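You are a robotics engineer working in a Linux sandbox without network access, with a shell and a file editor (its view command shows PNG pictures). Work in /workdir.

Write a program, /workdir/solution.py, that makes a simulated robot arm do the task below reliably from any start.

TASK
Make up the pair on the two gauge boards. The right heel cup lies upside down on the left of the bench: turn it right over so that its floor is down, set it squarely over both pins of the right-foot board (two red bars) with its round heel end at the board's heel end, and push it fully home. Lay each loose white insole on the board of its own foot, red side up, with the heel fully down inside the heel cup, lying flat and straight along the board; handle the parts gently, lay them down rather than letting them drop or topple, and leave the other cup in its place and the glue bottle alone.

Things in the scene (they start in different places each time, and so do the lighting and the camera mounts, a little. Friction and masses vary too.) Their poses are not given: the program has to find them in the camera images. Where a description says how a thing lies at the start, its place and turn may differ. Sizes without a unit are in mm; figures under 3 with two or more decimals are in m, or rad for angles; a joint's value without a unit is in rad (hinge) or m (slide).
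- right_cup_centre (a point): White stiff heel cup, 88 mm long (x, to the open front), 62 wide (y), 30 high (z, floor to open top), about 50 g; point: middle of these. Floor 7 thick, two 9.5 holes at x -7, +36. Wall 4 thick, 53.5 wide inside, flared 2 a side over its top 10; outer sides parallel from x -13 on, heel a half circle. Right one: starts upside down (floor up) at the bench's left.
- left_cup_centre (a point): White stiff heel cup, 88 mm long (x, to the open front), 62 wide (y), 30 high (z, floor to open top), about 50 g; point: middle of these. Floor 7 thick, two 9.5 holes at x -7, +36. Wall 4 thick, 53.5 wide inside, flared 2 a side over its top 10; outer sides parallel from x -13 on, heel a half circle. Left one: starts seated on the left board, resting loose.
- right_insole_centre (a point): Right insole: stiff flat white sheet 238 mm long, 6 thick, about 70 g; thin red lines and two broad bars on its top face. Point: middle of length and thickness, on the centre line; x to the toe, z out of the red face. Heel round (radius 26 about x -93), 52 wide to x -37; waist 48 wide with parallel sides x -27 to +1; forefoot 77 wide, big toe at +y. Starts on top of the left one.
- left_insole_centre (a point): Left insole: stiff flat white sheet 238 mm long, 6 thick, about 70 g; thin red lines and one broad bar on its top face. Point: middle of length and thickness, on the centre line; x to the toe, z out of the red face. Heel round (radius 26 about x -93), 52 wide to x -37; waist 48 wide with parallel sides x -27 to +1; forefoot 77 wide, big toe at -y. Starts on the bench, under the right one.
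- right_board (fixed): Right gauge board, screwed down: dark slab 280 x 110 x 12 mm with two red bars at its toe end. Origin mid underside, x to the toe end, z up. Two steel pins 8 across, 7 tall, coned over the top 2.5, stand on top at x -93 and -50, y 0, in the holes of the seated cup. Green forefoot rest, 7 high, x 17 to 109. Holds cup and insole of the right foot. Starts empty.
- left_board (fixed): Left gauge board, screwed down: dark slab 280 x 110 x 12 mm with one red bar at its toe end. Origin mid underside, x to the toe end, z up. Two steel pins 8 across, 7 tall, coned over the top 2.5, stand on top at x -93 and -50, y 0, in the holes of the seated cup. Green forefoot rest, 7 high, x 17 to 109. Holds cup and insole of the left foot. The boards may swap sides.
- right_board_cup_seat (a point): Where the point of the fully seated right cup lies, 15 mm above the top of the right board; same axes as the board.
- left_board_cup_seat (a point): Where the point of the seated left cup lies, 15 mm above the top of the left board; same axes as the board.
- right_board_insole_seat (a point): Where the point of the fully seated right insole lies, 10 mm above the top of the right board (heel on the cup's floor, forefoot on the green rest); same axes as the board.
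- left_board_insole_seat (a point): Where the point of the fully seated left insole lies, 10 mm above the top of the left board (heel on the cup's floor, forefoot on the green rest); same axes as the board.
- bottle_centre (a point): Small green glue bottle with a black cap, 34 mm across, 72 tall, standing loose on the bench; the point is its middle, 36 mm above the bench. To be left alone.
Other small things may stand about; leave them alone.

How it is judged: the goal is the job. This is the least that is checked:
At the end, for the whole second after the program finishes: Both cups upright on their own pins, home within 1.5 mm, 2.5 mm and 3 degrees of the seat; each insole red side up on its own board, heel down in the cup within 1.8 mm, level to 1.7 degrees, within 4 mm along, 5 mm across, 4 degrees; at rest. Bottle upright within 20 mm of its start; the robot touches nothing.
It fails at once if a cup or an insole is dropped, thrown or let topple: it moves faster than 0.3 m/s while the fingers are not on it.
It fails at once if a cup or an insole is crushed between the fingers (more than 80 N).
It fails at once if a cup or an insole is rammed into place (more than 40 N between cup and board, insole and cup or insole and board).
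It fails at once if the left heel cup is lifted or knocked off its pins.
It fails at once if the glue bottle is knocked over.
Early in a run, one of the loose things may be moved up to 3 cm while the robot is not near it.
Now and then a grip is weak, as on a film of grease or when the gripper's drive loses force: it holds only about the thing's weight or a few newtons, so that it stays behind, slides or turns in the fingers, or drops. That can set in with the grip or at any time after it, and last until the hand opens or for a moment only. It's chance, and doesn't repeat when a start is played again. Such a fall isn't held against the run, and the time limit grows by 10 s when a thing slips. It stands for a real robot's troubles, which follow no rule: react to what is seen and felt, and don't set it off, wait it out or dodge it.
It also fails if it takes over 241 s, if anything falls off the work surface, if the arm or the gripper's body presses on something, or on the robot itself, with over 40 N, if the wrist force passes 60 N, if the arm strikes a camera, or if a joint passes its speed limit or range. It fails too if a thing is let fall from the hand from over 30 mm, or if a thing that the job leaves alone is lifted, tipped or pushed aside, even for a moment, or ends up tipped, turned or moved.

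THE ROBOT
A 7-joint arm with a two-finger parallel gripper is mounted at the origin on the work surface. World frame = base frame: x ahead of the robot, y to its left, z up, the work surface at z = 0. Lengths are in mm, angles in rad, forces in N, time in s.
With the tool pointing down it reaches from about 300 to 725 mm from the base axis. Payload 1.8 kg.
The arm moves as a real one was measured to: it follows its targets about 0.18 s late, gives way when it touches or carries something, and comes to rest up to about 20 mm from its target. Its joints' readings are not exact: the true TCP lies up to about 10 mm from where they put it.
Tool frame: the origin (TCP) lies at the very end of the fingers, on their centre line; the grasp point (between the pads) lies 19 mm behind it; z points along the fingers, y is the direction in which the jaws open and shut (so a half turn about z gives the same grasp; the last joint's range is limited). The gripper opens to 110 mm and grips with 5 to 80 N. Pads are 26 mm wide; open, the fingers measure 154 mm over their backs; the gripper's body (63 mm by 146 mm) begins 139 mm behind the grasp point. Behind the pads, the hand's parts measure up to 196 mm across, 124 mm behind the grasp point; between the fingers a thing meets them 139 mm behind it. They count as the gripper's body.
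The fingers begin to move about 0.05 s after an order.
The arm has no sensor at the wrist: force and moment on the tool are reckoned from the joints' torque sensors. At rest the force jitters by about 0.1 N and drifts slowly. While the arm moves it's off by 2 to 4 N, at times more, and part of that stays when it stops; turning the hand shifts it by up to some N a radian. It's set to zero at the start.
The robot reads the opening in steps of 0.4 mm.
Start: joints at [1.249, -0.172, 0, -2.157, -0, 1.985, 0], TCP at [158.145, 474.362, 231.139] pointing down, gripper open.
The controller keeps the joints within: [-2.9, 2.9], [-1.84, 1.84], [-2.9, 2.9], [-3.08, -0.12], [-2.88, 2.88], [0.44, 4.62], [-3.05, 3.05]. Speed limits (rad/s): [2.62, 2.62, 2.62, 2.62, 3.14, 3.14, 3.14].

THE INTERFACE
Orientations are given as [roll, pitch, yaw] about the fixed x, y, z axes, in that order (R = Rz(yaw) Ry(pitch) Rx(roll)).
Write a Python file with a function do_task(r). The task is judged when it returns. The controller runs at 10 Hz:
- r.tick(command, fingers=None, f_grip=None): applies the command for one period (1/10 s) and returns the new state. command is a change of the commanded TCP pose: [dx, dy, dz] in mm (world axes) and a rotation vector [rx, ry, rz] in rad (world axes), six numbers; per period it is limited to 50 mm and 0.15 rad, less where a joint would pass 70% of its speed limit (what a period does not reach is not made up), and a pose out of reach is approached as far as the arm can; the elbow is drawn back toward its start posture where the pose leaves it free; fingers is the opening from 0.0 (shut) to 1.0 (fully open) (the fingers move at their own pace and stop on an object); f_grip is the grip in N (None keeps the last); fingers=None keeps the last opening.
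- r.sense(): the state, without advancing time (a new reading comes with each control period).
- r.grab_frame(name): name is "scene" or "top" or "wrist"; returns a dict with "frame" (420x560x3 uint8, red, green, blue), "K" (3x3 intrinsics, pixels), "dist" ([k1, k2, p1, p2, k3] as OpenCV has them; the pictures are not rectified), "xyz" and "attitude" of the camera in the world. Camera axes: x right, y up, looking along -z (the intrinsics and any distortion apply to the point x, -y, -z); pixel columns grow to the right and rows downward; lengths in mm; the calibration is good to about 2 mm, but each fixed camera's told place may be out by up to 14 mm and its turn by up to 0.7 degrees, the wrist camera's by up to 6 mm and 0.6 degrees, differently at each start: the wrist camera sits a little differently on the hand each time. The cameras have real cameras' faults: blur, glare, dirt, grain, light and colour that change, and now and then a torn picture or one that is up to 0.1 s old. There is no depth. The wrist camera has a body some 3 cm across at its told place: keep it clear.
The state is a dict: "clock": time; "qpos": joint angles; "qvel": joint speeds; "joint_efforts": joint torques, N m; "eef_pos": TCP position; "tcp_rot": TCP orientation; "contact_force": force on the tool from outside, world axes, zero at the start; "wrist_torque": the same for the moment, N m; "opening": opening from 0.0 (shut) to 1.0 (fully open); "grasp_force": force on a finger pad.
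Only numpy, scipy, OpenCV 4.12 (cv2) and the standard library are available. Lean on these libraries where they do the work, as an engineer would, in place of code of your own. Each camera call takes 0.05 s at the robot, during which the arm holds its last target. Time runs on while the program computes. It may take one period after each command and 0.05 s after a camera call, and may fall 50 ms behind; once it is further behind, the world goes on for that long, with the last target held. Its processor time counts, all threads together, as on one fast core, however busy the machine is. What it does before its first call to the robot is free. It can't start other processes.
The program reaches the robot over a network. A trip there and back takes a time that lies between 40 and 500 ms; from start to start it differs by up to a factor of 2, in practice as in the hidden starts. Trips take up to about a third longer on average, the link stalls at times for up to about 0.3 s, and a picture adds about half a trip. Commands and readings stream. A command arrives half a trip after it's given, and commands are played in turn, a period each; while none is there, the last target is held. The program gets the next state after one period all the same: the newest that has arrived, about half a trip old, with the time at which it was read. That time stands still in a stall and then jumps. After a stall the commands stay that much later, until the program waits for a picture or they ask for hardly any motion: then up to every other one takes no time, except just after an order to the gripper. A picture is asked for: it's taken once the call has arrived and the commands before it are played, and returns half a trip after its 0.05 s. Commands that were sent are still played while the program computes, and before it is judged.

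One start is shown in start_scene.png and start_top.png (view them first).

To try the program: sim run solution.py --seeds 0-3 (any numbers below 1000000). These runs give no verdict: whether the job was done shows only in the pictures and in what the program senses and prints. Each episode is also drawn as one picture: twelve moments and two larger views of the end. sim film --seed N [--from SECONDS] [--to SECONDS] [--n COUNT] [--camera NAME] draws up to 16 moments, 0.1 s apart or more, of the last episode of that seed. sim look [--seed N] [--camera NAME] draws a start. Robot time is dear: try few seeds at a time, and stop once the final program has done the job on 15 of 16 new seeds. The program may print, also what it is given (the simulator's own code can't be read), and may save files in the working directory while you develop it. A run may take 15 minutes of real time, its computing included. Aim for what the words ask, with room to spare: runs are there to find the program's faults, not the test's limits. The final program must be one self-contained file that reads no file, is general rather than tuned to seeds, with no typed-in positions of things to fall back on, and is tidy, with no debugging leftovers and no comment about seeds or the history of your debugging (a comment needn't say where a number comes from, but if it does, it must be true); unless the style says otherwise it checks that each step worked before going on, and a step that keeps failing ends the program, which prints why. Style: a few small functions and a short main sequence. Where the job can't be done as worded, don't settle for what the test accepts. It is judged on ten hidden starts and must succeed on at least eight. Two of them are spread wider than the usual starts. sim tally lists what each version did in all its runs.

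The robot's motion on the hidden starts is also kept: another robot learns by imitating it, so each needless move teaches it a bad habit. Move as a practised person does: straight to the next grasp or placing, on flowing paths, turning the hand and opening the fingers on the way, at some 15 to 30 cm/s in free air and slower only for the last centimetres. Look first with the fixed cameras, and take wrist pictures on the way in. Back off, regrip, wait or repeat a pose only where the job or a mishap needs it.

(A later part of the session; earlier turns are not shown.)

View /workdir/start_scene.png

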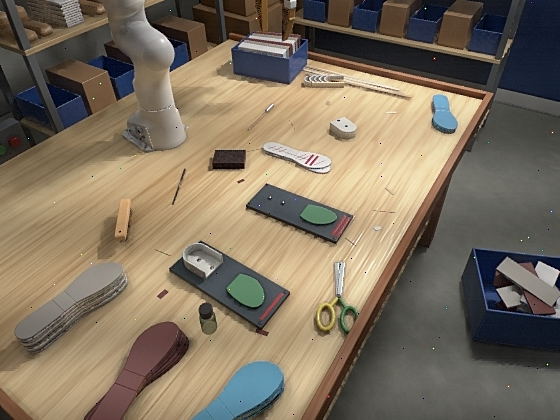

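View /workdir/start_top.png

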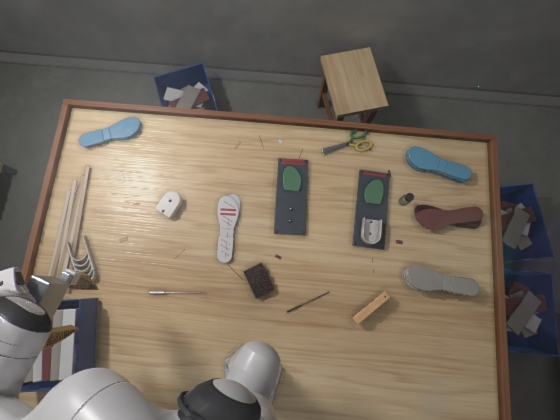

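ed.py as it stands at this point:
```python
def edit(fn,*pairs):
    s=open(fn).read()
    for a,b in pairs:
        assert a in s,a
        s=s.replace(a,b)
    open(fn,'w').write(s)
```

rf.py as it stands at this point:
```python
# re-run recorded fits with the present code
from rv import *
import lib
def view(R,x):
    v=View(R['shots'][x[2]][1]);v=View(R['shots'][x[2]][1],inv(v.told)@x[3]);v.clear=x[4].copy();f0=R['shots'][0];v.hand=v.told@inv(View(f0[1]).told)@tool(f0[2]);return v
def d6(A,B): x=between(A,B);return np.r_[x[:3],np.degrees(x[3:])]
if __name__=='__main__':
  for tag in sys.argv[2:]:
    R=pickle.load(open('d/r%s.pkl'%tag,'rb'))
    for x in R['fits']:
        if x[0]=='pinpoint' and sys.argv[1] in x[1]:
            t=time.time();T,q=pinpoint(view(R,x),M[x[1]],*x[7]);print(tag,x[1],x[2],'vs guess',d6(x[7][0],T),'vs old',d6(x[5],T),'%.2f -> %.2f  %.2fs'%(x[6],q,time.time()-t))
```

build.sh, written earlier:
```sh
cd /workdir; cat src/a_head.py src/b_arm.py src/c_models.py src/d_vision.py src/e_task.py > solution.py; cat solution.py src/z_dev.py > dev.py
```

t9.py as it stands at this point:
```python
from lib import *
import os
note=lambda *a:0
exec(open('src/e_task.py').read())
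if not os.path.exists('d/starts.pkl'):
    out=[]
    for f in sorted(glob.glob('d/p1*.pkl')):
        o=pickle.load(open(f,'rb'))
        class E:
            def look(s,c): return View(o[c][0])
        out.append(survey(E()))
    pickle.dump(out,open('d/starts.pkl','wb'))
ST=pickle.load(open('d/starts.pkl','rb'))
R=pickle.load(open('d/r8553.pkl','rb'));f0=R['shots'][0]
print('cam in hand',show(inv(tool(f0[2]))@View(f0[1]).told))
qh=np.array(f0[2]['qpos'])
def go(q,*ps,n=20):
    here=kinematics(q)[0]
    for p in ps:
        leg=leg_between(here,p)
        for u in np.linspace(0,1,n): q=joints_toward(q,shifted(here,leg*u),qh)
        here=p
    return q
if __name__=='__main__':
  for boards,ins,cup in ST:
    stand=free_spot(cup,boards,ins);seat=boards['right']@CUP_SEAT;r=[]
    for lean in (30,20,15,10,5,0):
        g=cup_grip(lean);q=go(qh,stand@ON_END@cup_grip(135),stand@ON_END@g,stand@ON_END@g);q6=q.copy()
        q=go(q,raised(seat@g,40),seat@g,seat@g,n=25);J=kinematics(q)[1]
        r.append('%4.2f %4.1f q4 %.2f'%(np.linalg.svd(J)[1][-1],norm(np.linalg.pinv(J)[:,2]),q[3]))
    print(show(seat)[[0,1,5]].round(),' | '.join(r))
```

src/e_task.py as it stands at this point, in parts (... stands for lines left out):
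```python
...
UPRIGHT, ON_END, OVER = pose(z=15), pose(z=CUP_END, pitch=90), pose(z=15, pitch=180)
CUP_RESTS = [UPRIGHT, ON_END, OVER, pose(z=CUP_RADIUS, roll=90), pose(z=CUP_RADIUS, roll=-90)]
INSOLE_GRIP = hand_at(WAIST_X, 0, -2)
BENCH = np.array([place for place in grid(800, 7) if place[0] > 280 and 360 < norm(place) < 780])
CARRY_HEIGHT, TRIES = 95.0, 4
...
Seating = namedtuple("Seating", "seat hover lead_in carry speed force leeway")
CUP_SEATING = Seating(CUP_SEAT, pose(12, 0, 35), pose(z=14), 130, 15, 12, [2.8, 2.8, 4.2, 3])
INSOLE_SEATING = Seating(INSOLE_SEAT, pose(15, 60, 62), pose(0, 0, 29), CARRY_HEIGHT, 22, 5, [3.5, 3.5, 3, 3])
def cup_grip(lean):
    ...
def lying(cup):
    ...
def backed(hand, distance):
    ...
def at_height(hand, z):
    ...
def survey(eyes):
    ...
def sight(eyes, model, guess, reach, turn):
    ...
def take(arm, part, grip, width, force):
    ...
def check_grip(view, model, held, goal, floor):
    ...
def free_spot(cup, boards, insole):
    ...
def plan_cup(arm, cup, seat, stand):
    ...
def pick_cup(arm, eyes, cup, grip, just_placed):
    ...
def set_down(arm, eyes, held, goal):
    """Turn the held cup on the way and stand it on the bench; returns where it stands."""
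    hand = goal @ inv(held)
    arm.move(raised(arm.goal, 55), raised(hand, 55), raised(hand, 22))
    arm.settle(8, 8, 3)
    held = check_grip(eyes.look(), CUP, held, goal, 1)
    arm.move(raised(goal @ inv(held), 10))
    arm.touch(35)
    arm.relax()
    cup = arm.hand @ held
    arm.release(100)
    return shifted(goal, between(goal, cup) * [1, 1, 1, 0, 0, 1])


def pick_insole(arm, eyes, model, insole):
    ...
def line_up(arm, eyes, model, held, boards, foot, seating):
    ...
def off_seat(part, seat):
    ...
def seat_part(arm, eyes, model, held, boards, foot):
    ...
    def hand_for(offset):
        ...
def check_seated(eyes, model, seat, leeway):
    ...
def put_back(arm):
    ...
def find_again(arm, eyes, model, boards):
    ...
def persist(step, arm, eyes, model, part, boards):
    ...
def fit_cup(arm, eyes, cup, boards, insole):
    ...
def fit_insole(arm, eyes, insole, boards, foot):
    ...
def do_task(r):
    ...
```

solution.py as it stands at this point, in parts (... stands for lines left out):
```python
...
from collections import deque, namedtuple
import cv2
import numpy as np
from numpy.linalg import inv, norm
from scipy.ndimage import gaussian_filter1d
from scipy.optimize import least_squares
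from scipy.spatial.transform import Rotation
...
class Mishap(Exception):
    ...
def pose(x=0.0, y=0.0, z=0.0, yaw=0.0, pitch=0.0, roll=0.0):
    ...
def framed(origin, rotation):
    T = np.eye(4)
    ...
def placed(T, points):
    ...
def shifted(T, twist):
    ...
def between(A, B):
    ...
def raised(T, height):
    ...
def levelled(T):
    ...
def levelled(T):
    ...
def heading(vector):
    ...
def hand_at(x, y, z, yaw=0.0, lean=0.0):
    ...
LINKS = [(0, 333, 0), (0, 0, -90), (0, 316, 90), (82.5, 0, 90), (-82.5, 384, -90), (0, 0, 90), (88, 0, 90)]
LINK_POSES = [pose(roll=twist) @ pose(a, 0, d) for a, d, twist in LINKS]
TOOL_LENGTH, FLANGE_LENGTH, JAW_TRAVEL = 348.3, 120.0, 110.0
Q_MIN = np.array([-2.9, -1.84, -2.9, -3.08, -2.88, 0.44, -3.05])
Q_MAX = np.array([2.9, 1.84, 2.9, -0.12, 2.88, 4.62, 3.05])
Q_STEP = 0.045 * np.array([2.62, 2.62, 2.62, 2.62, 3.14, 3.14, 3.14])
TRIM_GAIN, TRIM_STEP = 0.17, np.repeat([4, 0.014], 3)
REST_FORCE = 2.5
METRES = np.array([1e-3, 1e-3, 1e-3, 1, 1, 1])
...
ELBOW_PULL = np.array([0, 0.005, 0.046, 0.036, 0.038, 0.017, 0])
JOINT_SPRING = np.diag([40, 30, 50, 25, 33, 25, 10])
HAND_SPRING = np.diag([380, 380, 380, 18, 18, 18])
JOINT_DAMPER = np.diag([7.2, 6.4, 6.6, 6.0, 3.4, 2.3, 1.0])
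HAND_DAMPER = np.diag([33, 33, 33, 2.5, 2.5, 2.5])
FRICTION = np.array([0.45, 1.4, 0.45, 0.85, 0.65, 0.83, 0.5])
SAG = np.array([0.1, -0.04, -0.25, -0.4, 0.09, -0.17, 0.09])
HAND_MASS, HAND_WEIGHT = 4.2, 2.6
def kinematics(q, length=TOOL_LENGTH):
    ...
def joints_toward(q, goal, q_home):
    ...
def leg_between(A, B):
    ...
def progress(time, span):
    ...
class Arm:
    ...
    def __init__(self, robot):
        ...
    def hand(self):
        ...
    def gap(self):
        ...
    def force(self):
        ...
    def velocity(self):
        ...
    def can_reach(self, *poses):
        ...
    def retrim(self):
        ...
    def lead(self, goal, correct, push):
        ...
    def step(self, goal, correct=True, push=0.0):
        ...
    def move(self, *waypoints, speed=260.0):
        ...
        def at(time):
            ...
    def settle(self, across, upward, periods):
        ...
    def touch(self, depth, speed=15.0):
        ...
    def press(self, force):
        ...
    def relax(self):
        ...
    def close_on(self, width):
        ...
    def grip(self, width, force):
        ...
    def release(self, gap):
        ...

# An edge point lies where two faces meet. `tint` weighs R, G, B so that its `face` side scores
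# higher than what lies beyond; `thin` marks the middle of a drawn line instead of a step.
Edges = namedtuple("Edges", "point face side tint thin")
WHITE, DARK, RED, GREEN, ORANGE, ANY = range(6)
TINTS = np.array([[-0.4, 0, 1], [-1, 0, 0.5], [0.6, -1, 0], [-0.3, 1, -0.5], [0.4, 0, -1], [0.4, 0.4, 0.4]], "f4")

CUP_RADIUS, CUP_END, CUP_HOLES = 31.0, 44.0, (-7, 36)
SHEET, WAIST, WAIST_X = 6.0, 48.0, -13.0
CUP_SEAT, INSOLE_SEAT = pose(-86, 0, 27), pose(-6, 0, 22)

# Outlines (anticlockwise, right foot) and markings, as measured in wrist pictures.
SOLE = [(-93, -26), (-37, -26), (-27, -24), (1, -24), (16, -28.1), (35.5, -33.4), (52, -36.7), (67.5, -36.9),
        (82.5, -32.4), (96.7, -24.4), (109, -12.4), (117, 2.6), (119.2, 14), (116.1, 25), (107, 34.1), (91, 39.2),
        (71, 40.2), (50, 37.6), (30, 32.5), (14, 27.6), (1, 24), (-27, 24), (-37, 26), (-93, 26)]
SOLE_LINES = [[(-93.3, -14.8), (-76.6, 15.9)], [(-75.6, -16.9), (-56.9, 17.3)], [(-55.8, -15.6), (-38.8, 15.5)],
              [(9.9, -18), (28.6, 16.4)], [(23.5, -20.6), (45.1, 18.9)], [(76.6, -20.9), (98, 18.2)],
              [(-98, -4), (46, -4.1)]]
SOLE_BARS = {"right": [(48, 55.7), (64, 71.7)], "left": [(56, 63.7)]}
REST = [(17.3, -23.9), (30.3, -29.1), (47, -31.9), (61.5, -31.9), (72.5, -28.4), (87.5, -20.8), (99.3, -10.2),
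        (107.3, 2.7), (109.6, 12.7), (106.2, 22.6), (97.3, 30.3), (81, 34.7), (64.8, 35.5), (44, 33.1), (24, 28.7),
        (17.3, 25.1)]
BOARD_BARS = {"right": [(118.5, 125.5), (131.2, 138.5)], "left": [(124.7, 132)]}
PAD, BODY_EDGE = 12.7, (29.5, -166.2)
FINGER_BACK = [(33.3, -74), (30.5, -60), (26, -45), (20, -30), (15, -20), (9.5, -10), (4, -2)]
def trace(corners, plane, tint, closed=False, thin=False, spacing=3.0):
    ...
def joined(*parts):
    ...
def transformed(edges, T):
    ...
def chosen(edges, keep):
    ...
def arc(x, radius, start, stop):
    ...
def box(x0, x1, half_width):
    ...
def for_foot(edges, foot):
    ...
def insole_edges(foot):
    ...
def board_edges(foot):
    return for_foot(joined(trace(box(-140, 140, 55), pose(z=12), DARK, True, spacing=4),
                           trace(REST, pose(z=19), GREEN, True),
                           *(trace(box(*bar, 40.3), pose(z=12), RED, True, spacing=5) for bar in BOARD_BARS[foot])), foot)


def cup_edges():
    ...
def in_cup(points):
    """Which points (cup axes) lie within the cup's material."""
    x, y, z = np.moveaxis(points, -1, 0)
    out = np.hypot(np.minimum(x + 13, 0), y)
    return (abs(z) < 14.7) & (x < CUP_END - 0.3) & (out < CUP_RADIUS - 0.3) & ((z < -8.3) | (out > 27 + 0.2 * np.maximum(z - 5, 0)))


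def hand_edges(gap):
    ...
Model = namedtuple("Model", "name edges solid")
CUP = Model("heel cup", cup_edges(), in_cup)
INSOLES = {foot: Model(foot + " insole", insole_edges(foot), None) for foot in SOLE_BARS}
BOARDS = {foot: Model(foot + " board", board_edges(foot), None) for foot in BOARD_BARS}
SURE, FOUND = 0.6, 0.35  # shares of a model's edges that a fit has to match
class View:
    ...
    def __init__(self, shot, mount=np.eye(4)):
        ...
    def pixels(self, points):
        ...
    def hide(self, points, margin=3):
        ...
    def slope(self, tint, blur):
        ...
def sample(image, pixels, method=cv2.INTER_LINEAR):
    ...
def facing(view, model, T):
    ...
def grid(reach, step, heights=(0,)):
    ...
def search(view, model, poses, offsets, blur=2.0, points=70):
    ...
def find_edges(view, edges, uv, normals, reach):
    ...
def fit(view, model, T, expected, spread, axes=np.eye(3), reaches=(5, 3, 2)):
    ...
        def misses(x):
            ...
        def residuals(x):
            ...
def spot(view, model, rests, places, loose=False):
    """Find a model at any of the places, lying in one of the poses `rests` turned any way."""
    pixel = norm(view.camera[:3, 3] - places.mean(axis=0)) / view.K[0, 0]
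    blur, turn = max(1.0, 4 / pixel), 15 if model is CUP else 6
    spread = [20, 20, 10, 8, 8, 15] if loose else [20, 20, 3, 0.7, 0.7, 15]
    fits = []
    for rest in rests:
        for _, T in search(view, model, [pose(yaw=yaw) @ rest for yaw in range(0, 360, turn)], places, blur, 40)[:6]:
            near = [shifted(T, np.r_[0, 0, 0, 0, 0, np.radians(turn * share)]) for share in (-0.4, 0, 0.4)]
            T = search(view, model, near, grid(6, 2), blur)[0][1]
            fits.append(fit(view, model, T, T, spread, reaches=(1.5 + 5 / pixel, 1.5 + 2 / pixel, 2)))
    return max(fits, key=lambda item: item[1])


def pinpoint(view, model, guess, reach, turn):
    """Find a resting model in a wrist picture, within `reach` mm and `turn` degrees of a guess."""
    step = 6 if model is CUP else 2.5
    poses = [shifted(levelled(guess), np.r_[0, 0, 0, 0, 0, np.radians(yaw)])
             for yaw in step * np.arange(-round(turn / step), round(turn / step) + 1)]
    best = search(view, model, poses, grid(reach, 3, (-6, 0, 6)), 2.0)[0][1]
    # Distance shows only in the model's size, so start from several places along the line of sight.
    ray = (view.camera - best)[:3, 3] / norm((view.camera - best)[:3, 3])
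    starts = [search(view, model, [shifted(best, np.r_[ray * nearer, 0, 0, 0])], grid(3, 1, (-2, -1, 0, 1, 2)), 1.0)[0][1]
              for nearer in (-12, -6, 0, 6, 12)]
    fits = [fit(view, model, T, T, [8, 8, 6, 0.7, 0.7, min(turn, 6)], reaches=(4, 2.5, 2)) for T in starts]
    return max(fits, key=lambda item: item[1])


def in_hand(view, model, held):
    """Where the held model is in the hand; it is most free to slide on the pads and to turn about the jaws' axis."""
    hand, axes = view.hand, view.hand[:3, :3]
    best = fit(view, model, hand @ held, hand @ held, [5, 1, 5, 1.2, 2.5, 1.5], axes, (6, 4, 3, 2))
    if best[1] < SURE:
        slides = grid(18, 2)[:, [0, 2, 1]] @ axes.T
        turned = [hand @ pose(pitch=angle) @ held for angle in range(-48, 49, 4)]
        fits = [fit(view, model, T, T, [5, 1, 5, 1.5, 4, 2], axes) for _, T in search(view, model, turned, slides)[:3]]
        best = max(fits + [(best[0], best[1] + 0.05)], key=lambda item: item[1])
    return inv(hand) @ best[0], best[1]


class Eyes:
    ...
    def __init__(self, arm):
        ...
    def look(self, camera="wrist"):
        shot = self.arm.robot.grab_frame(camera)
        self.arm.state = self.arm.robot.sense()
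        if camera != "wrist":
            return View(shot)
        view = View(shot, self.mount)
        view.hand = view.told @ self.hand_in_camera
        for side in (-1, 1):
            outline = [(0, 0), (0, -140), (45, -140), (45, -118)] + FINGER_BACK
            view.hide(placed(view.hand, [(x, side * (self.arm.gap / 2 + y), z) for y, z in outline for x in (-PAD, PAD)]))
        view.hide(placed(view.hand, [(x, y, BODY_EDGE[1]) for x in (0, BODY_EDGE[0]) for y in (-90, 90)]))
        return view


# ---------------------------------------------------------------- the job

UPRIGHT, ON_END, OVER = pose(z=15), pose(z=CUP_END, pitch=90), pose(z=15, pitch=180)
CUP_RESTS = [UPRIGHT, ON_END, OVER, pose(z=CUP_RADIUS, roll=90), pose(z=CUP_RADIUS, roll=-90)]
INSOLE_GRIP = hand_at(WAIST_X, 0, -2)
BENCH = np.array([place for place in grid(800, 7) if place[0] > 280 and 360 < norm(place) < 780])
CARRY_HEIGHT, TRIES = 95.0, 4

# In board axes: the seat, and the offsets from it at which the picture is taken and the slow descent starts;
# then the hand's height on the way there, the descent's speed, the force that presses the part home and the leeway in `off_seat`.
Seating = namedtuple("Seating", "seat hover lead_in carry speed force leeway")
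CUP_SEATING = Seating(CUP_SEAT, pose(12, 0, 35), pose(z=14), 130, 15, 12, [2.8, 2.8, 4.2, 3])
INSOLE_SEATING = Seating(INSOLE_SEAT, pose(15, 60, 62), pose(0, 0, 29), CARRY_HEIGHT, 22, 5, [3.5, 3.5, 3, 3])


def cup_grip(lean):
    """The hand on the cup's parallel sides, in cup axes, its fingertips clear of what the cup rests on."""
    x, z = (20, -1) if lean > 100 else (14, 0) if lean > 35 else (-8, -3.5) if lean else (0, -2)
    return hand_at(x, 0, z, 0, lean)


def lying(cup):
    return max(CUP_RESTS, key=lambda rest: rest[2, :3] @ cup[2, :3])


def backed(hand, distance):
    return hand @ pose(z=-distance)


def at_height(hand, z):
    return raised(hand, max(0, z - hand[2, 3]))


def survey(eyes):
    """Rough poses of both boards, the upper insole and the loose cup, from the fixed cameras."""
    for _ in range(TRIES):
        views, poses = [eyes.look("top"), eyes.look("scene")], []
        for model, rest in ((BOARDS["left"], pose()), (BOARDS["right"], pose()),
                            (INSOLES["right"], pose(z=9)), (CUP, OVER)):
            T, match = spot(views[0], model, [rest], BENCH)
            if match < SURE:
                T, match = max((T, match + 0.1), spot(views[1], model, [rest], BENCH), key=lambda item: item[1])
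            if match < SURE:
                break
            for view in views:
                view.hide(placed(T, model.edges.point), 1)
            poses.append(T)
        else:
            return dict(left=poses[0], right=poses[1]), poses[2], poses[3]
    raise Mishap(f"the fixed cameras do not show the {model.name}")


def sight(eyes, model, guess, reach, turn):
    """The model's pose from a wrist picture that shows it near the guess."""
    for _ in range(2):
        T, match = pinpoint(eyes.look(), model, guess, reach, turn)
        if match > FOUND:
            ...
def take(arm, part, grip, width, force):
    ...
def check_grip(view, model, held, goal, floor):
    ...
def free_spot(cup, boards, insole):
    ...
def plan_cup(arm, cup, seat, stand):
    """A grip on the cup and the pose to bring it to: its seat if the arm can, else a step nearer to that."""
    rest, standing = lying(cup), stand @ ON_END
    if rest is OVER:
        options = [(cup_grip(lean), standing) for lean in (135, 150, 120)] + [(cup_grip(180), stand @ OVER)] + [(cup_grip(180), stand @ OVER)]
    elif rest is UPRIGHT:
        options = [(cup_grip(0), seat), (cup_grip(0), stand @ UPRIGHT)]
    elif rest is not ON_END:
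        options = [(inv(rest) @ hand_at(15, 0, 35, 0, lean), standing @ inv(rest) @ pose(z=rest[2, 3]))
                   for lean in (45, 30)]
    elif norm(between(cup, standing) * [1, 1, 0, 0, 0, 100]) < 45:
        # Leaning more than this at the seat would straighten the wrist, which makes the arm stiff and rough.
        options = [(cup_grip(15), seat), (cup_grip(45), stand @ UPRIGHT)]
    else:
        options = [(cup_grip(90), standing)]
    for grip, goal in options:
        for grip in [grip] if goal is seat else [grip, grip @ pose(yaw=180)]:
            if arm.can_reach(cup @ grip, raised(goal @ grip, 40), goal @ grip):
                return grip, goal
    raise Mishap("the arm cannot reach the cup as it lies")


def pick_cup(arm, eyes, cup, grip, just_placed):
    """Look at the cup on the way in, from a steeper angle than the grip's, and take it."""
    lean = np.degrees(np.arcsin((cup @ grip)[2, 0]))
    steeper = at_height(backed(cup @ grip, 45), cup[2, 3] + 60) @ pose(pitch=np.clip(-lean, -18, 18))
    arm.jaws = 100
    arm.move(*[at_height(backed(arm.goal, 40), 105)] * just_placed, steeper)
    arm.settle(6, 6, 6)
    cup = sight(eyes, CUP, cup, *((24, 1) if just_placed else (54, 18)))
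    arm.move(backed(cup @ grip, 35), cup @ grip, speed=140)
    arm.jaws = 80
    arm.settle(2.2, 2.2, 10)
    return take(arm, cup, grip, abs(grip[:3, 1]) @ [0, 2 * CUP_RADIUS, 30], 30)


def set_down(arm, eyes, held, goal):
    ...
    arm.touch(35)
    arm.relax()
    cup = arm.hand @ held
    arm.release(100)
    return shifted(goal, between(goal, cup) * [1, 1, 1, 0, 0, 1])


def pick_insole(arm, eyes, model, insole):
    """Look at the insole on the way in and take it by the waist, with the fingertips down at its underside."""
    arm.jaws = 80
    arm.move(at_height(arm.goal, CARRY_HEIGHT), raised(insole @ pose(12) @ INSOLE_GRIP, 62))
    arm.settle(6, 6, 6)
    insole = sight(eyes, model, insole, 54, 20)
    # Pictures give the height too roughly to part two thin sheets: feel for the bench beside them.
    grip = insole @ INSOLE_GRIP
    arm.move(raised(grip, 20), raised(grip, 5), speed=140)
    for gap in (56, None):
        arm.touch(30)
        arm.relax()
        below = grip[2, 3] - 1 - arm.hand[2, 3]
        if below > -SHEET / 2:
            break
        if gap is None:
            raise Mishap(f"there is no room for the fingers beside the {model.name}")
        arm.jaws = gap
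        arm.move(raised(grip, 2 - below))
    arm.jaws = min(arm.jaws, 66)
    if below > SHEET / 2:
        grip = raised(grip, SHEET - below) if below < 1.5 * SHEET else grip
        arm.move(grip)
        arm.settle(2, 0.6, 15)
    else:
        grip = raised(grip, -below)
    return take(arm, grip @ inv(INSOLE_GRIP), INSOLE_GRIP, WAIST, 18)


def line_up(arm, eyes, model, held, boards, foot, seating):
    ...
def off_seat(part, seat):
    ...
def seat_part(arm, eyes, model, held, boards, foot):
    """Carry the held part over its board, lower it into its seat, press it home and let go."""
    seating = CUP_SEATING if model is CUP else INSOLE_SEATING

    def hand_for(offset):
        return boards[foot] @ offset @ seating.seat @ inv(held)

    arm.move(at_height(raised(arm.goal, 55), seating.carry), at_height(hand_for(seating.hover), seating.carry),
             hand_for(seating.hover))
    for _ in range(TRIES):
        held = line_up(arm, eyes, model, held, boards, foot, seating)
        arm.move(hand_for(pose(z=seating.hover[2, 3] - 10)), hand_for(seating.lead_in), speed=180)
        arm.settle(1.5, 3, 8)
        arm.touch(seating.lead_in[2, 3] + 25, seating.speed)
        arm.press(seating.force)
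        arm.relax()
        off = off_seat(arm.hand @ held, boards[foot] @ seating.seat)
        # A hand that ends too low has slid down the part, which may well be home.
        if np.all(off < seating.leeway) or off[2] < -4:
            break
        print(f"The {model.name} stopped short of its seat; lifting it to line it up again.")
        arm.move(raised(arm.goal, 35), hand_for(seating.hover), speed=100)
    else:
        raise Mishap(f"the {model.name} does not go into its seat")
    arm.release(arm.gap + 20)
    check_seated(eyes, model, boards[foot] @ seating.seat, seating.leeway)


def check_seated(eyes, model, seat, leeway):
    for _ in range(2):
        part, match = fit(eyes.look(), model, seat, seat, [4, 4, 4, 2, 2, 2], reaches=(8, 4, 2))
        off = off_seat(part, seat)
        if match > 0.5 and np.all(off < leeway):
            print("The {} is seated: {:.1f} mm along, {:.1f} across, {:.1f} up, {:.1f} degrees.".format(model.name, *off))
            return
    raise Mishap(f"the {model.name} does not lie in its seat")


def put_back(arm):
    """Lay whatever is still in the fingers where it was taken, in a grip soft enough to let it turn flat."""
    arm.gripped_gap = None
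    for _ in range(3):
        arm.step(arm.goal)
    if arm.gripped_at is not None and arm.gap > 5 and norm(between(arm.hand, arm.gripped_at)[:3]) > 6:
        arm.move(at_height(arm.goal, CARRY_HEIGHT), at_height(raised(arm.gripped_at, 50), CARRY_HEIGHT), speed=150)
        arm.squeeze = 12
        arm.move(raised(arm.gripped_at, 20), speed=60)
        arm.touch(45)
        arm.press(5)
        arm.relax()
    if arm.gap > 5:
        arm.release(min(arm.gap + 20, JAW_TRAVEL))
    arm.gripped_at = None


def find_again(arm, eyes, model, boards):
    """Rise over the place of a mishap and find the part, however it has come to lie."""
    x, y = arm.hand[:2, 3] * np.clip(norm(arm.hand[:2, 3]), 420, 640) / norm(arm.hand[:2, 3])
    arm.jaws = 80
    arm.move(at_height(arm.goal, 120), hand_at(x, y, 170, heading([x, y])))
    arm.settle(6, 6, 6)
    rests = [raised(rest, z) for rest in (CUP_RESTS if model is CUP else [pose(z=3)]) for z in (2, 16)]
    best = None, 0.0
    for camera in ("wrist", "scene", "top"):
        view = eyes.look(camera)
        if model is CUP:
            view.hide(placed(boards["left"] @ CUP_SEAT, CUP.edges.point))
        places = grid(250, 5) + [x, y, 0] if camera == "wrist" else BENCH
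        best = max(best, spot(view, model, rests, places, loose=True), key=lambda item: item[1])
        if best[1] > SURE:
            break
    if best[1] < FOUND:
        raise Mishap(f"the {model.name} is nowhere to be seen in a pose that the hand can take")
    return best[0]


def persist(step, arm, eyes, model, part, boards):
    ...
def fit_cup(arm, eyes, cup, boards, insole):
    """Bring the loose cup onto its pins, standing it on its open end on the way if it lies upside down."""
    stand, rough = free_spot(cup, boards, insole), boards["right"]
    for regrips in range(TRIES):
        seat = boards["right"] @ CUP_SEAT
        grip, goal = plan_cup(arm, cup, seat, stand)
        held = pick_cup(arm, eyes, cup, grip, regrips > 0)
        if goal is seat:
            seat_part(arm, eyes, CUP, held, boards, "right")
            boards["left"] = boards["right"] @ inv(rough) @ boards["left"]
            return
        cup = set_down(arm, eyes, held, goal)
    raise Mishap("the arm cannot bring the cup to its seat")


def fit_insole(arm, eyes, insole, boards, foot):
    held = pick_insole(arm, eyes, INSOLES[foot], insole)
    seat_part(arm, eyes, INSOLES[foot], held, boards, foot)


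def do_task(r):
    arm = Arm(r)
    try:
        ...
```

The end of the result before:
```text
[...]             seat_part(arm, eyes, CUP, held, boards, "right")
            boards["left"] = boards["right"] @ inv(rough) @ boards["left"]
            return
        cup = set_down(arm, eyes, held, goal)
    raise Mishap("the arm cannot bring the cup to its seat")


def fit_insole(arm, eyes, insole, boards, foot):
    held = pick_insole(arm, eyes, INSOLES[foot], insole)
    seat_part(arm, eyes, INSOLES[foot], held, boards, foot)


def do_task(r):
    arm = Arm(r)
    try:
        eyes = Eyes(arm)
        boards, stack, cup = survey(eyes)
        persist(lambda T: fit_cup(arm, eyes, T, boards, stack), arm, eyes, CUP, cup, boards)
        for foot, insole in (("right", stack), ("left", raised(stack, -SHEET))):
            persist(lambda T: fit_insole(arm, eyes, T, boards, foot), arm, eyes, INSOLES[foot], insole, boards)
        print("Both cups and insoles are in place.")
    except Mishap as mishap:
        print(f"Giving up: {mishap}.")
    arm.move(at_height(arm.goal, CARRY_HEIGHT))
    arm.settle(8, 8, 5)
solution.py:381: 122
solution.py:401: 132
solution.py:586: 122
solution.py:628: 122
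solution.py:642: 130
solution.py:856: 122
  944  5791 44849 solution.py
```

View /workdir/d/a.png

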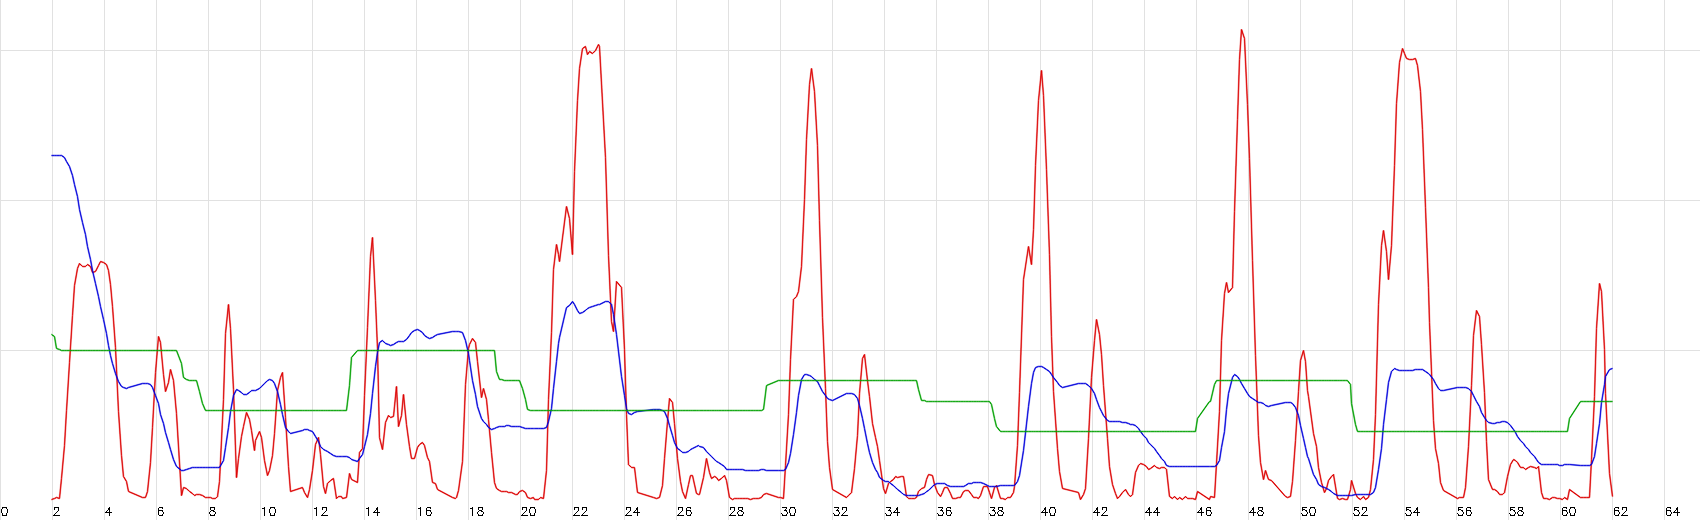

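```bash
cd /workdir && python3 - <<'E'
from ed import *
s=open('src/e_task.py').read()
def func(name,new):
    global s
    a=s.index('def %s('%name);b=s.index('\n\n\ndef ',a)
    s=s[:a]+new.strip('\n')+s[b:]
a=s.index('CARRY_HEIGHT, TRIES');b=s.index('\n\n\ndef cup_grip')
s=s[:a]+'''CUP_SQUEEZE, INSOLE_SQUEEZE, TRIES = 30, 18, 4
CLEAR_HEIGHT, HANGING_HEIGHT = 95, 130  # for the fingertips; a cup held by its heel hangs well below them

# `hover` (where the picture is taken) and `lead_in` (where the slow descent starts) are offsets from the
# seat in board axes; `leeway` bounds `off_seat`.
Seating = namedtuple("Seating", "seat carry hover lead_in speed force leeway")
CUP_SEATING = Seating(CUP_SEAT, carry=HANGING_HEIGHT, hover=pose(12, 0, 35), lead_in=pose(z=14),
                      speed=15, force=12, leeway=[2.8, 2.8, 4.2, 3])
INSOLE_SEATING = Seating(INSOLE_SEAT, carry=CLEAR_HEIGHT, hover=pose(15, 60, 62), lead_in=pose(z=29),
                         speed=22, force=5, leeway=[3.5, 3.5, 3, 3])'''+s[b:]
s=s.replace("(-8, -3.5)","(-8, -4)")
func('survey','''
def survey(eyes):
    """Rough poses of both boards, the upper insole and the loose cup, from the fixed cameras."""
    for needed in np.linspace(SURE, FOUND + 0.05, TRIES):
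        views, poses = [eyes.look("top"), eyes.look("scene")], []
        for model, rest in ((BOARDS["left"], pose()), (BOARDS["right"], pose()),
                            (INSOLES["right"], pose(z=1.5 * SHEET)), (CUP, OVER)):
            T, match = spot(views[0], model, [rest], BENCH)
            if match < SURE:
                T, match = best_of([(T, match + 0.1), spot(views[1], model, [rest], BENCH)])
            if match < needed:
                break
            for view in views:
                view.hide(placed(T, model.edges.point), 1)
            poses.append(T)
        else:
            return dict(left=poses[0], right=poses[1]), poses[2], poses[3]
    raise Mishap(f"the fixed cameras do not show the {model.name}")
''')
s=s.replace('''        best = max(best, spot(view, model, rests, places, loose=True), key=lambda item: item[1])''','''        best = best_of([best, spot(view, model, rests, places, loose=True)])''')
s=s.replace('''    for grip, goal in options:
        for grip in [grip] if goal is seat else [grip, grip @ pose(yaw=180)]:
''','''    for usual, goal in options:
        for grip in [usual] if goal is seat else [usual, usual @ pose(yaw=180)]:
''')
s=s.replace('''    arm.move(*[at_height(backed(arm.goal, 40), 105)] * just_placed, steeper)
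''','''    way_out = [at_height(backed(arm.goal, 40), 105)] if just_placed else []
    arm.move(*way_out, steeper)
''')
s=s.replace("    cup = sight(eyes, CUP, cup, *((24, 1) if just_placed else (54, 18)))\n","    cup = sight(eyes, CUP, cup, 24, 1) if just_placed else sight(eyes, CUP, cup, 54, 18)\n")
s=s.replace("abs(grip[:3, 1]) @ [0, 2 * CUP_RADIUS, 30], 30)","abs(grip[:3, 1]) @ CUP_SIZE, CUP_SQUEEZE)")
func('pick_insole','''
def feel_support(arm, grip):
    """Lower the open fingers beside an insole; returns how far below its underside, as seen, they come to rest."""
    arm.move(raised(grip, 20), raised(grip, 5), speed=140)
    for narrowed in (False, True):
        arm.touch(30)
        arm.relax()
        below = grip[2, 3] - TIP_MARGIN - arm.hand[2, 3]
        if below > -SHEET / 2:
            return below
        if not narrowed:
            arm.jaws = WAIST + 8
            arm.move(raised(arm.goal, 3))
    raise Mishap("there is no room for the fingers beside it")


def pick_insole(arm, eyes, model, insole):
    """Look at the insole on the way in and take it by the waist, with the fingertips down at its underside."""
    arm.jaws = 80
    arm.move(at_height(arm.goal, CLEAR_HEIGHT), raised(insole @ pose(12) @ INSOLE_GRIP, 62))
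    arm.settle(6, 6, 6)
    grip = sight(eyes, model, insole, 54, 20) @ INSOLE_GRIP
    # Pictures give the height too roughly to part two thin sheets, so it is taken from a touch.
    below = feel_support(arm, grip)
    sheets_under = round(below / SHEET)
    if sheets_under < 2:
        grip = raised(grip, sheets_under * SHEET - below)
    arm.jaws = min(arm.jaws, 66)
    if sheets_under:
        arm.move(grip)
        arm.settle(2, 0.6, 15)
    return take(arm, grip @ inv(INSOLE_GRIP), INSOLE_GRIP, WAIST, INSOLE_SQUEEZE)
''')
s=s.replace("INSOLE_GRIP = hand_at(WAIST_X, 0, -2)","TIP_MARGIN = 1.0  # keeps the fingertips off an insole that lies underneath\nINSOLE_GRIP = hand_at(WAIST_X, 0, TIP_MARGIN - SHEET / 2)")
func('check_seated','''
def check_seated(eyes, model, seat, leeway):
    """Confirm from a wrist picture that the released part lies in its seat."""
    for _ in range(2):
        part, match = fit(eyes.look(), model, seat, seat, [4, 4, 4, 2, 2, 2], reaches=(8, 4, 2))
        off = off_seat(part, seat)
        if match > 0.5 and np.all(off < leeway):
            print(f"The {model.name} is seated (off by {off[:3].round(1)} mm and {off[3]:.1f} degrees).")
            return
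    raise Mishap(f"the {model.name} does not lie in its seat")
''')
s=s.replace("        arm.move(at_height(arm.goal, CARRY_HEIGHT), at_height(raised(arm.gripped_at, 50), CARRY_HEIGHT), speed=150)\n","        arm.move(at_height(arm.goal, HANGING_HEIGHT), at_height(arm.gripped_at, HANGING_HEIGHT), speed=150)\n")
s=s.replace("CARRY_HEIGHT","CLEAR_HEIGHT")
s=s.replace('''def fit_insole(arm, eyes, insole, boards, foot):
''','''def fit_insole(arm, eyes, insole, boards, foot):
    """Lay an insole on the board of its foot."""
''')
s=s.replace('''            boards["left"] = boards''','''            # The fixed cameras' error, now known at one board, is much the same at the other.
            boards["left"] = boards''')
s=s.replace('''def lying(cup):
''','''def lying(cup):
    """Which of its rests the cup is in."""
''')
open('src/e_task.py','w').write(s)
edit('src/c_models.py',("CUP_RADIUS, CUP_END, CUP_HOLES = 31.0, 44.0, (-7, 36)","CUP_SIZE, CUP_RADIUS, CUP_END, CUP_HOLES = (88, 62, 30), 31.0, 44.0, (-7, 36)"),
("""    return (abs(z) < 14.7) & (x < CUP_END - 0.3) & (out < CUP_RADIUS - 0.3) & ((z < -8.3) | (out > 27 + 0.2 * np.maximum(z - 5, 0)))""",
"""    hollow = (z > -8.3) & (out < 27 + 0.2 * np.maximum(z - 5, 0))
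    return (abs(z) < 14.7) & (x < CUP_END - 0.3) & (out < CUP_RADIUS - 0.3) & ~hollow"""),
("""    return for_foot(joined(trace(box(-140, 140, 55), pose(z=12), DARK, True, spacing=4),
                           trace(REST, pose(z=19), GREEN, True),
                           *(trace(box(*bar, 40.3), pose(z=12), RED, True, spacing=5) for bar in BOARD_BARS[foot])), foot)""",
"""    top = pose(z=12)
    return for_foot(joined(trace(box(-140, 140, 55), top, DARK, True, spacing=4),
                           trace(REST, pose(z=19), GREEN, True),
                           *(trace(box(*bar, 40.3), top, RED, True, spacing=5) for bar in BOARD_BARS[foot])), foot)"""))
edit('src/d_vision.py',
("def grid(",'''def best_of(fits):
    """The (pose, match) pair that matches best."""
    return max(fits, key=lambda item: item[1])


def grid('''),
("    return max(fits, key=lambda item: item[1])\n\n\ndef pinpoint","    return best_of(fits)\n\n\ndef pinpoint"),
("""    starts = [search(view, model, [shifted(best, np.r_[ray * nearer, 0, 0, 0])], grid(3, 1, (-2, -1, 0, 1, 2)), 1.0)[0][1]
              for nearer in (-12, -6, 0, 6, 12)]
    fits = [fit(view, model, T, T, [8, 8, 6, 0.7, 0.7, min(turn, 6)], reaches=(4, 2.5, 2)) for T in starts]
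    return max(fits, key=lambda item: item[1])
""","""    starts = [search(view, model, [pose(*ray * nearer) @ best], grid(3, 1, range(-2, 3)), 1.0)[0][1]
              for nearer in (-12, -6, 0, 6, 12)]
    return best_of(fit(view, model, T, T, [8, 8, 6, 0.7, 0.7, min(turn, 6)], reaches=(4, 2.5, 2)) for T in starts)
"""),
("max(fits + [(best[0], best[1] + 0.05)], key=lambda item: item[1])","best_of(fits + [(best[0], best[1] + 0.05)])"),
("""        for side in (-1, 1):
            outline = [(0, 0), (0, -140), (45, -140), (45, -118)] + FINGER_BACK
            view.hide(placed(view.hand, [(x, side * (self.arm.gap / 2 + y), z) for y, z in outline for x in (-PAD, PAD)]))
""","""        outline = [(0, 0), (0, -140), (45, -140), (45, -118)] + FINGER_BACK
        finger = np.array([(x, self.arm.gap / 2 + y, z) for y, z in outline for x in (-PAD, PAD)])
        for side in (-1, 1):
            view.hide(placed(view.hand, finger * [1, side, 1]))
"""))
E
cat > src/y_side.py <<'E'

# ---- development: force the rarely needed cup moves
_pl=plan_cup;_k=[0]
def plan_cup(arm,cup,seat,stand):
    _k[0]+=1;rest=CUP_RESTS[3];turned=stand@ON_END@pose(roll=-90)
    if _k[0]==1: return cup_grip(180),stand@OVER
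    if _k[0]==3: return cup_grip(90),turned
    if _k[0]==4:
        g=inv(rest)@hand_at(15,0,35,0,45)
        for gg in (g,g@pose(yaw=180)):
            goal=stand@pose(yaw=180)@rest
            for goal in (stand@rest,stand@pose(yaw=180)@rest):
                if abs(between(cup,goal)[3:]@cup[:3,2])>1.4 and norm(between(cup,goal)[3:])<1.8 and arm.can_reach(cup@gg,goal@gg): return gg,goal
        raise RuntimeError('harness')
    g,goal=_pl(arm,cup,seat,stand);note('plan',g,goal);return g,goal
def fit_insole(*a): pass
E
sh build.sh; awk 'length>120{print FILENAME":"FNR": "length}' solution.py; cat dev.py src/y_side.py > drop.py; sim run drop.py --seeds 17 2>&1 | cut -c1-150
```

```text
seed 17: ran (82.55 s, 4.39 s of it while the program computed)
  peaks (forces smoothed over 0.04 s; joint_speed as a share of its limit): {'wrist_N': 11.08, 'joint_speed': 0.46}
  printed:
    /workdir/drop.py:1045: UserWarning: Gimbal lock detected. Setting third angle to zero since it is not possible to uniquely determine all angles.
      g,goal=_pl(arm,cup,seat,stand);note('plan',g,goal);return g,goal
      5.0 #30 pinpoint heel cup [541.76 355.9   21.62 179.77   0.03 131.5 ] 0.98
      6.5 #45 settle 2.2 n=3 [-0.59  0.52  0.93 -0.09 -0.03  0.18]
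      7.2 #52 grip 59.57 30.05 [ 0.14 -1.1   0.55 -0.4  -0.16  0.17] [ 2.22 -1.46  0.11]
      9.3 #70 in_hand heel cup [-1.82  0.13 -0.27  0.4   0.39 -0.32] 0.89
     10.7 #83 touch [493.65 306.59  22.91] [-0.8  -0.42  5.12] [ 0.96 -2.71  3.94]
     11.2 #88 plan [ 20.   0.  -1.  -0. -45. 180.] [503.7  290.49  44.    60.03  90.     0.  ]
     13.2 #106 pinpoint heel cup [ 503.55  285.06   18.38 -179.84    0.95  119.84] 0.93
     15.5 #128 settle 2.2 n=9 [ 0.76  1.62  1.73  0.15  0.01 -0.03]
     16.2 #135 grip 59.57 30.0 [-0.16  0.3   0.39  0.03  0.05 -0.01] [ 0.97 -0.72  0.52]
     19.6 #166 in_hand heel cup [-0.26  0.26  1.43  0.05  0.08  0.34] 0.76
     21.2 #182 touch [502.79 293.95  29.99] [0.76 0.26 9.29] [ 1.39 -0.55  4.81]
     23.8 #206 pinpoint heel cup [506.22 284.33  50.78  72.88  89.68  11.48] 0.56
     25.4 #221 settle 2.2 n=2 [-0.63 -1.1  -0.72 -0.05  0.03  0.04]
     26.0 #227 grip 59.92 30.0 [-0.63  0.82  0.05  0.09 -0.   -0.15] [ 1.58 -1.9   0.4 ]
     29.6 #258 in_hand heel cup [-0.11 -0.03  4.25 -0.27  0.27 -0.07] 0.61
     31.5 #276 touch [504.56 291.    37.23] [ 0.26  0.14 10.2 ] [ 0.52 -1.24  5.26]
     34.9 #308 pinpoint heel cup [502.35 297.08  50.85   4.31  88.6   33.59] 0.74
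     37.0 #328 settle 2.2 n=7 [ 1.75  0.48  1.98 -0.19 -0.24  0.06]
     38.1 #339 grip 26.98 30.0 [ 0.22 -0.33  1.19 -0.17 -0.08  0.02] [-0.91 -0.05  0.98]
     41.5 #370 in_hand heel cup [ 14.47   0.22   9.04   2.85 -41.66  -0.5 ] 0.44
    Mishap with the heel cup: the heel cup has shifted in the fingers.
     48.7 #441 touch [500.81 300.7   36.9 ] [ 0.11 -0.07 14.04] [-0.69 -0.27  3.79]
     53.7 #486 spot heel cup [506.97 289.86  48.72 -88.52  88.82 -60.5 ] 0.64
     53.7 #486 plan [ 14.   0.   0. 180. -90.   0.] [506.97 289.86  44.    60.24  90.     0.  ]
     57.9 #499 pinpoint heel cup [506.08 291.03  47.15 -62.8   89.77 -33.81] 0.57
     59.5 #514 settle 2.2 n=2 [ 0.64 -0.3  -1.25 -0.13 -0.02  0.02]
     60.1 #520 grip 59.92 30.0 [ 1.01  0.42  0.08 -0.02 -0.11  0.04] [ 1.75 -0.14  1.73]
     63.5 #551 in_hand heel cup [-0.48  0.27 -1.31 -0.06  0.51  0.39] 0.71
     64.8 #564 touch [507.79 289.57  33.67] [0.2  0.22 5.23] [ 1.84 -2.3   4.53]
     65.3 #569 plan [ -8.   0.  -4. 180. -15.   0.] [ 373.79 -371.69   27.36   -0.64    0.16    1.23]
     68.0 #593 pinpoint heel cup [ 503.78  282.72   43.16  -74.24   89.12 -134.2 ] 0.74
     70.1 #613 settle 2.2 n=6 [ 1.71 -0.08  2.05  0.2  -0.07  0.13]
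     70.7 #620 grip 59.22 30.0 [ 0.08 -1.01  0.45 -0.01  0.02  0.09] [ 1.16 -0.81  0.28]
     75.3 #663 in_hand heel cup [-0.67  0.    3.21 -0.43  0.13  0.41] 0.88
     75.3 #663 pinpoint right board [ 477.99 -395.52    3.54   -0.7    -0.22    0.06] 0.95
     76.7 #676 settle 1.5 n=2 [-0.05  1.03 -1.89  0.23  0.21  0.04]
     77.9 #688 touch [ 382.43 -395.6    32.31] [ 0.84 -0.39  5.91] [1.93 0.35 4.56]
     78.9 #698 pressed [0.64 0.17 1.47 0.16] [ 2.62 -1.16 12.72]
     79.5 #701 check [ 0.58 -0.16  1.63  0.02  0.13  0.24] 0.88
    The heel cup is seated (off by [0.6 0.2 1.6] mm and 0.3 degrees).
    Both cups and insoles are in place.
    max force 13
    rec 0659
seed 17 drawn, picture: /workdir/pics/film_42_17.png
1 run
```

```bash
cd /workdir && python3 - <<'E'
from rf import *
R=pickle.load(open('d/r0659.pkl','rb'))
x=[x for x in R['fits'] if x[0]=='in_hand'][3];v=view(R,x)
T,m=fit(v,CUP,v.hand@x[7][0],v.hand@x[7][0],[5,1,5,1.2,2.5,1.5],v.hand[:3,:3],(6,4,3,2));print(d6(v.hand@x[7][0],T),m)
mosaic([draw(v,[(CUP,T)])[200:700,300:820] for T in (v.hand@x[7][0],T,x[5])],3,'d/a.png')
E
```

View /workdir/d/a.png

```text
[ 0.    0.87  0.14 -0.2   0.   -0.66] 0.36813070676171533
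```

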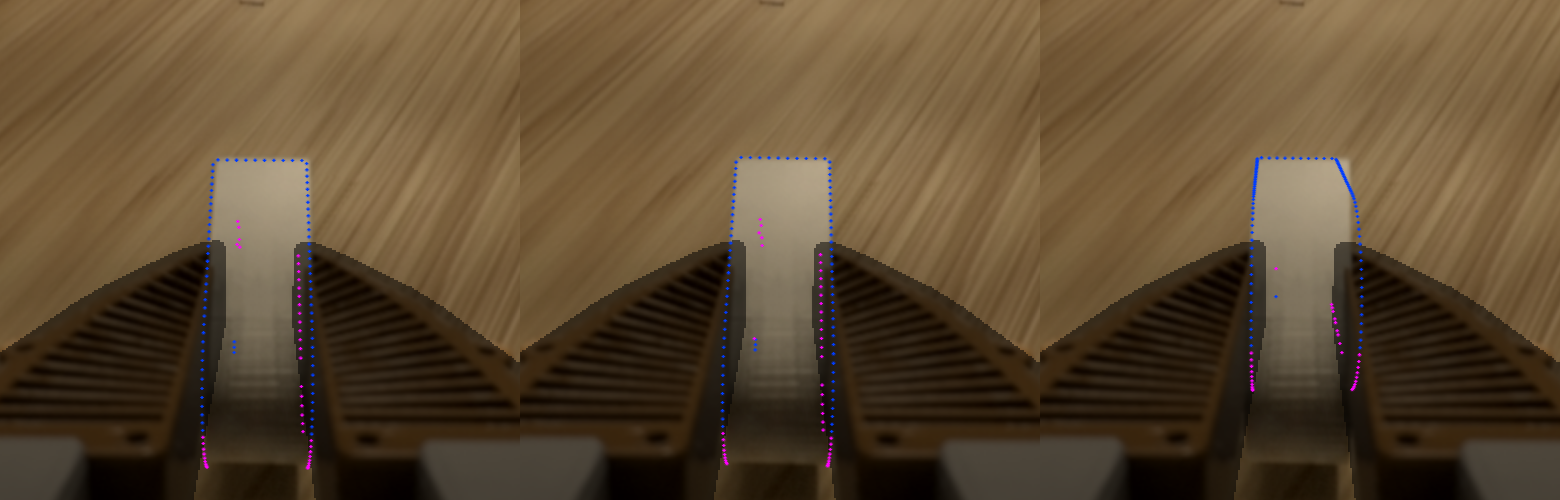

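```bash
cd /workdir && python3 - <<'E'
from ed import *
edit('src/e_task.py',("""    arm.settle(8, 8, 3)
    held = check_grip(eyes.look(), CUP, held, goal, 1)
""","""    if abs(held[1, 1]) > 0.5:  # held by floor and rim instead, it shows too few edges to be measured
        arm.settle(8, 8, 3)
        held = check_grip(eyes.look(), CUP, held, goal, 1)
"""))
edit('src/y_side.py',("_k=[0]","_k=[1]"),("def fit_insole(*a): pass","""def fit_insole(*a): pass
_sd=set_down
def set_down(*a):
    c=_sd(*a)
    if _k[0]==4: raise Mishap('harness')
    return c"""))
E
sh build.sh; cat dev.py src/y_side.py > drop.py; sim run drop.py --seeds 18 2>&1 | cut -c1-150
```

```text
seed 18: ran (79.16 s, 4.53 s of it while the program computed)
  peaks (forces smoothed over 0.04 s; joint_speed as a share of its limit): {'wrist_N': 11.58, 'joint_speed': 0.45}
  printed:
    /workdir/drop.py:1046: UserWarning: Gimbal lock detected. Setting third angle to zero since it is not possible to uniquely determine all angles.
      g,goal=_pl(arm,cup,seat,stand);note('plan',g,goal);return g,goal
      0.5 #0 spot right insole [484.07  52.36   7.45  -0.02   0.25 -19.53] 0.6
      0.5 #0 plan [ 20.   0.  -1.  -0. -30. 180.] [441.81 388.44  44.    48.68  90.     0.  ]
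      4.6 #26 pinpoint heel cup [ 492.23  446.83   18.91 -179.85    0.79  156.62] 0.83
      6.7 #46 settle 2.2 n=7 [ 0.92  1.91 -0.37 -0.01 -0.02  0.07]
      7.3 #52 grip 59.57 30.01 [ 0.59  0.52 -0.35 -0.06  0.01  0.05] [1.44 0.61 1.19]
     10.5 #82 in_hand heel cup [0.43 0.39 0.07 0.56 0.9  0.77] 0.71
     12.3 #100 touch [440.99 389.27  30.  ] [-0.05 -0.14 12.74] [ 2.26 -1.63  4.21]
     15.3 #127 pinpoint heel cup [445.52 382.12  47.41  94.27  89.55  44.58] 0.58
     17.0 #143 settle 2.2 n=3 [-0.15 -0.78 -0.84 -0.08 -0.02  0.07]
     17.7 #150 grip 59.92 30.0 [-0.47  0.68  0.42  0.09 -0.03 -0.13] [3.38 0.05 0.65]
     21.1 #181 in_hand heel cup [-0.45  0.05  0.48  0.65  0.7   0.47] 0.69
     22.5 #195 touch [441.96 389.04  33.85] [-0.5   0.18  4.71] [-0.03 -1.09  4.04]
     25.8 #226 pinpoint heel cup [440.53 390.86  48.11  -8.76  89.53  32.19] 0.74
     27.8 #245 settle 2.2 n=5 [ 1.92  0.9   1.94 -0.18 -0.29  0.06]
     28.9 #256 grip 26.98 29.99 [ 0.55 -0.36  1.29 -0.19 -0.16  0.01] [ 0.99 -3.35  0.26]
     33.5 #302 touch [433.16 398.44  34.06] [-0.01  0.17  6.15] [-0.75 -2.36  4.07]
    Mishap with the heel cup: harness.
     38.0 #345 spot heel cup [446.88 396.5   38.58  89.44  -2.13 129.27] 0.83
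     38.0 #345 plan [15.  4.  0. 90. -0. 45.] [446.88 381.5   44.   -40.49  90.     0.  ]
     43.3 #370 pinpoint heel cup [444.57 391.61  32.39  90.04  -0.04 129.85] 0.7
     44.9 #385 settle 2.2 n=2 [ 0.56  1.33 -0.01  0.25  0.29  0.17]
     46.0 #396 grip 26.98 30.13 [0.96 2.59 1.85 0.23 0.18 0.1 ] [-0.92 -0.86  0.38]
     50.6 #442 touch [444.77 384.56  33.18] [ 0.47  0.03 11.34] [ 0.64 -1.91  4.05]
     51.1 #447 plan [ 14.   0.   0. 180. -90.   0.] [446.88 381.5   44.    49.51  90.     0.  ]
     54.4 #477 pinpoint heel cup [452.45 375.15  49.28  12.28  89.76  51.89] 0.81
     56.0 #492 settle 2.2 n=2 [ 0.27 -0.15 -0.83 -0.1  -0.01 -0.02]
     56.6 #498 grip 59.92 30.0 [ 0.29  1.23  1.01  0.1  -0.07  0.02] [-0.15  0.04  0.8 ]
     59.9 #528 in_hand heel cup [ 0.6  -0.27 -1.24  0.53  0.04  0.81] 0.63
     61.2 #540 touch [445.95 381.1   37.23] [-0.29 -0.51  6.79] [ 1.73 -0.94  2.85]
     61.7 #545 plan [ -8.   0.  -4. 180. -15.   0.] [ 472.68 -164.81   26.59    0.1     0.13    1.2 ]
     64.2 #568 pinpoint heel cup [ 442.21  374.39   42.44  -62.59   89.18 -111.92] 0.65
     66.6 #591 settle 2.2 n=9 [ 1.87  0.38  2.06  0.16 -0.08  0.04]
     67.4 #599 grip 59.22 30.0 [-0.21 -0.6   0.27 -0.07 -0.    0.03] [2.69 1.61 1.03]
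     71.9 #640 in_hand heel cup [-1.17  0.09  1.77 -0.68  0.22  0.55] 0.76
     71.9 #640 pinpoint right board [ 566.73 -177.33    5.11   -0.35   -0.55   -0.51] 0.91
     73.7 #657 settle 1.5 n=7 [-0.07 -1.26  1.27 -0.08 -0.11 -0.05]
     74.8 #668 touch [ 470.48 -176.31   31.27] [-0.46 -0.05  3.58] [-0.61  2.29  7.88]
     75.8 #678 pressed [0.32 0.01 0.73 0.16] [ 0.74  2.23 11.9 ]
     76.3 #681 check [ 0.33 -0.16  0.99  0.2  -0.22 -0.01] 0.79
    The heel cup is seated (off by [0.3 0.2 1. ] mm and 0.3 degrees).
    Both cups and insoles are in place.
    max force 12
    rec 2909
seed 18 drawn, picture: /workdir/pics/film_43_18.png
1 run
```

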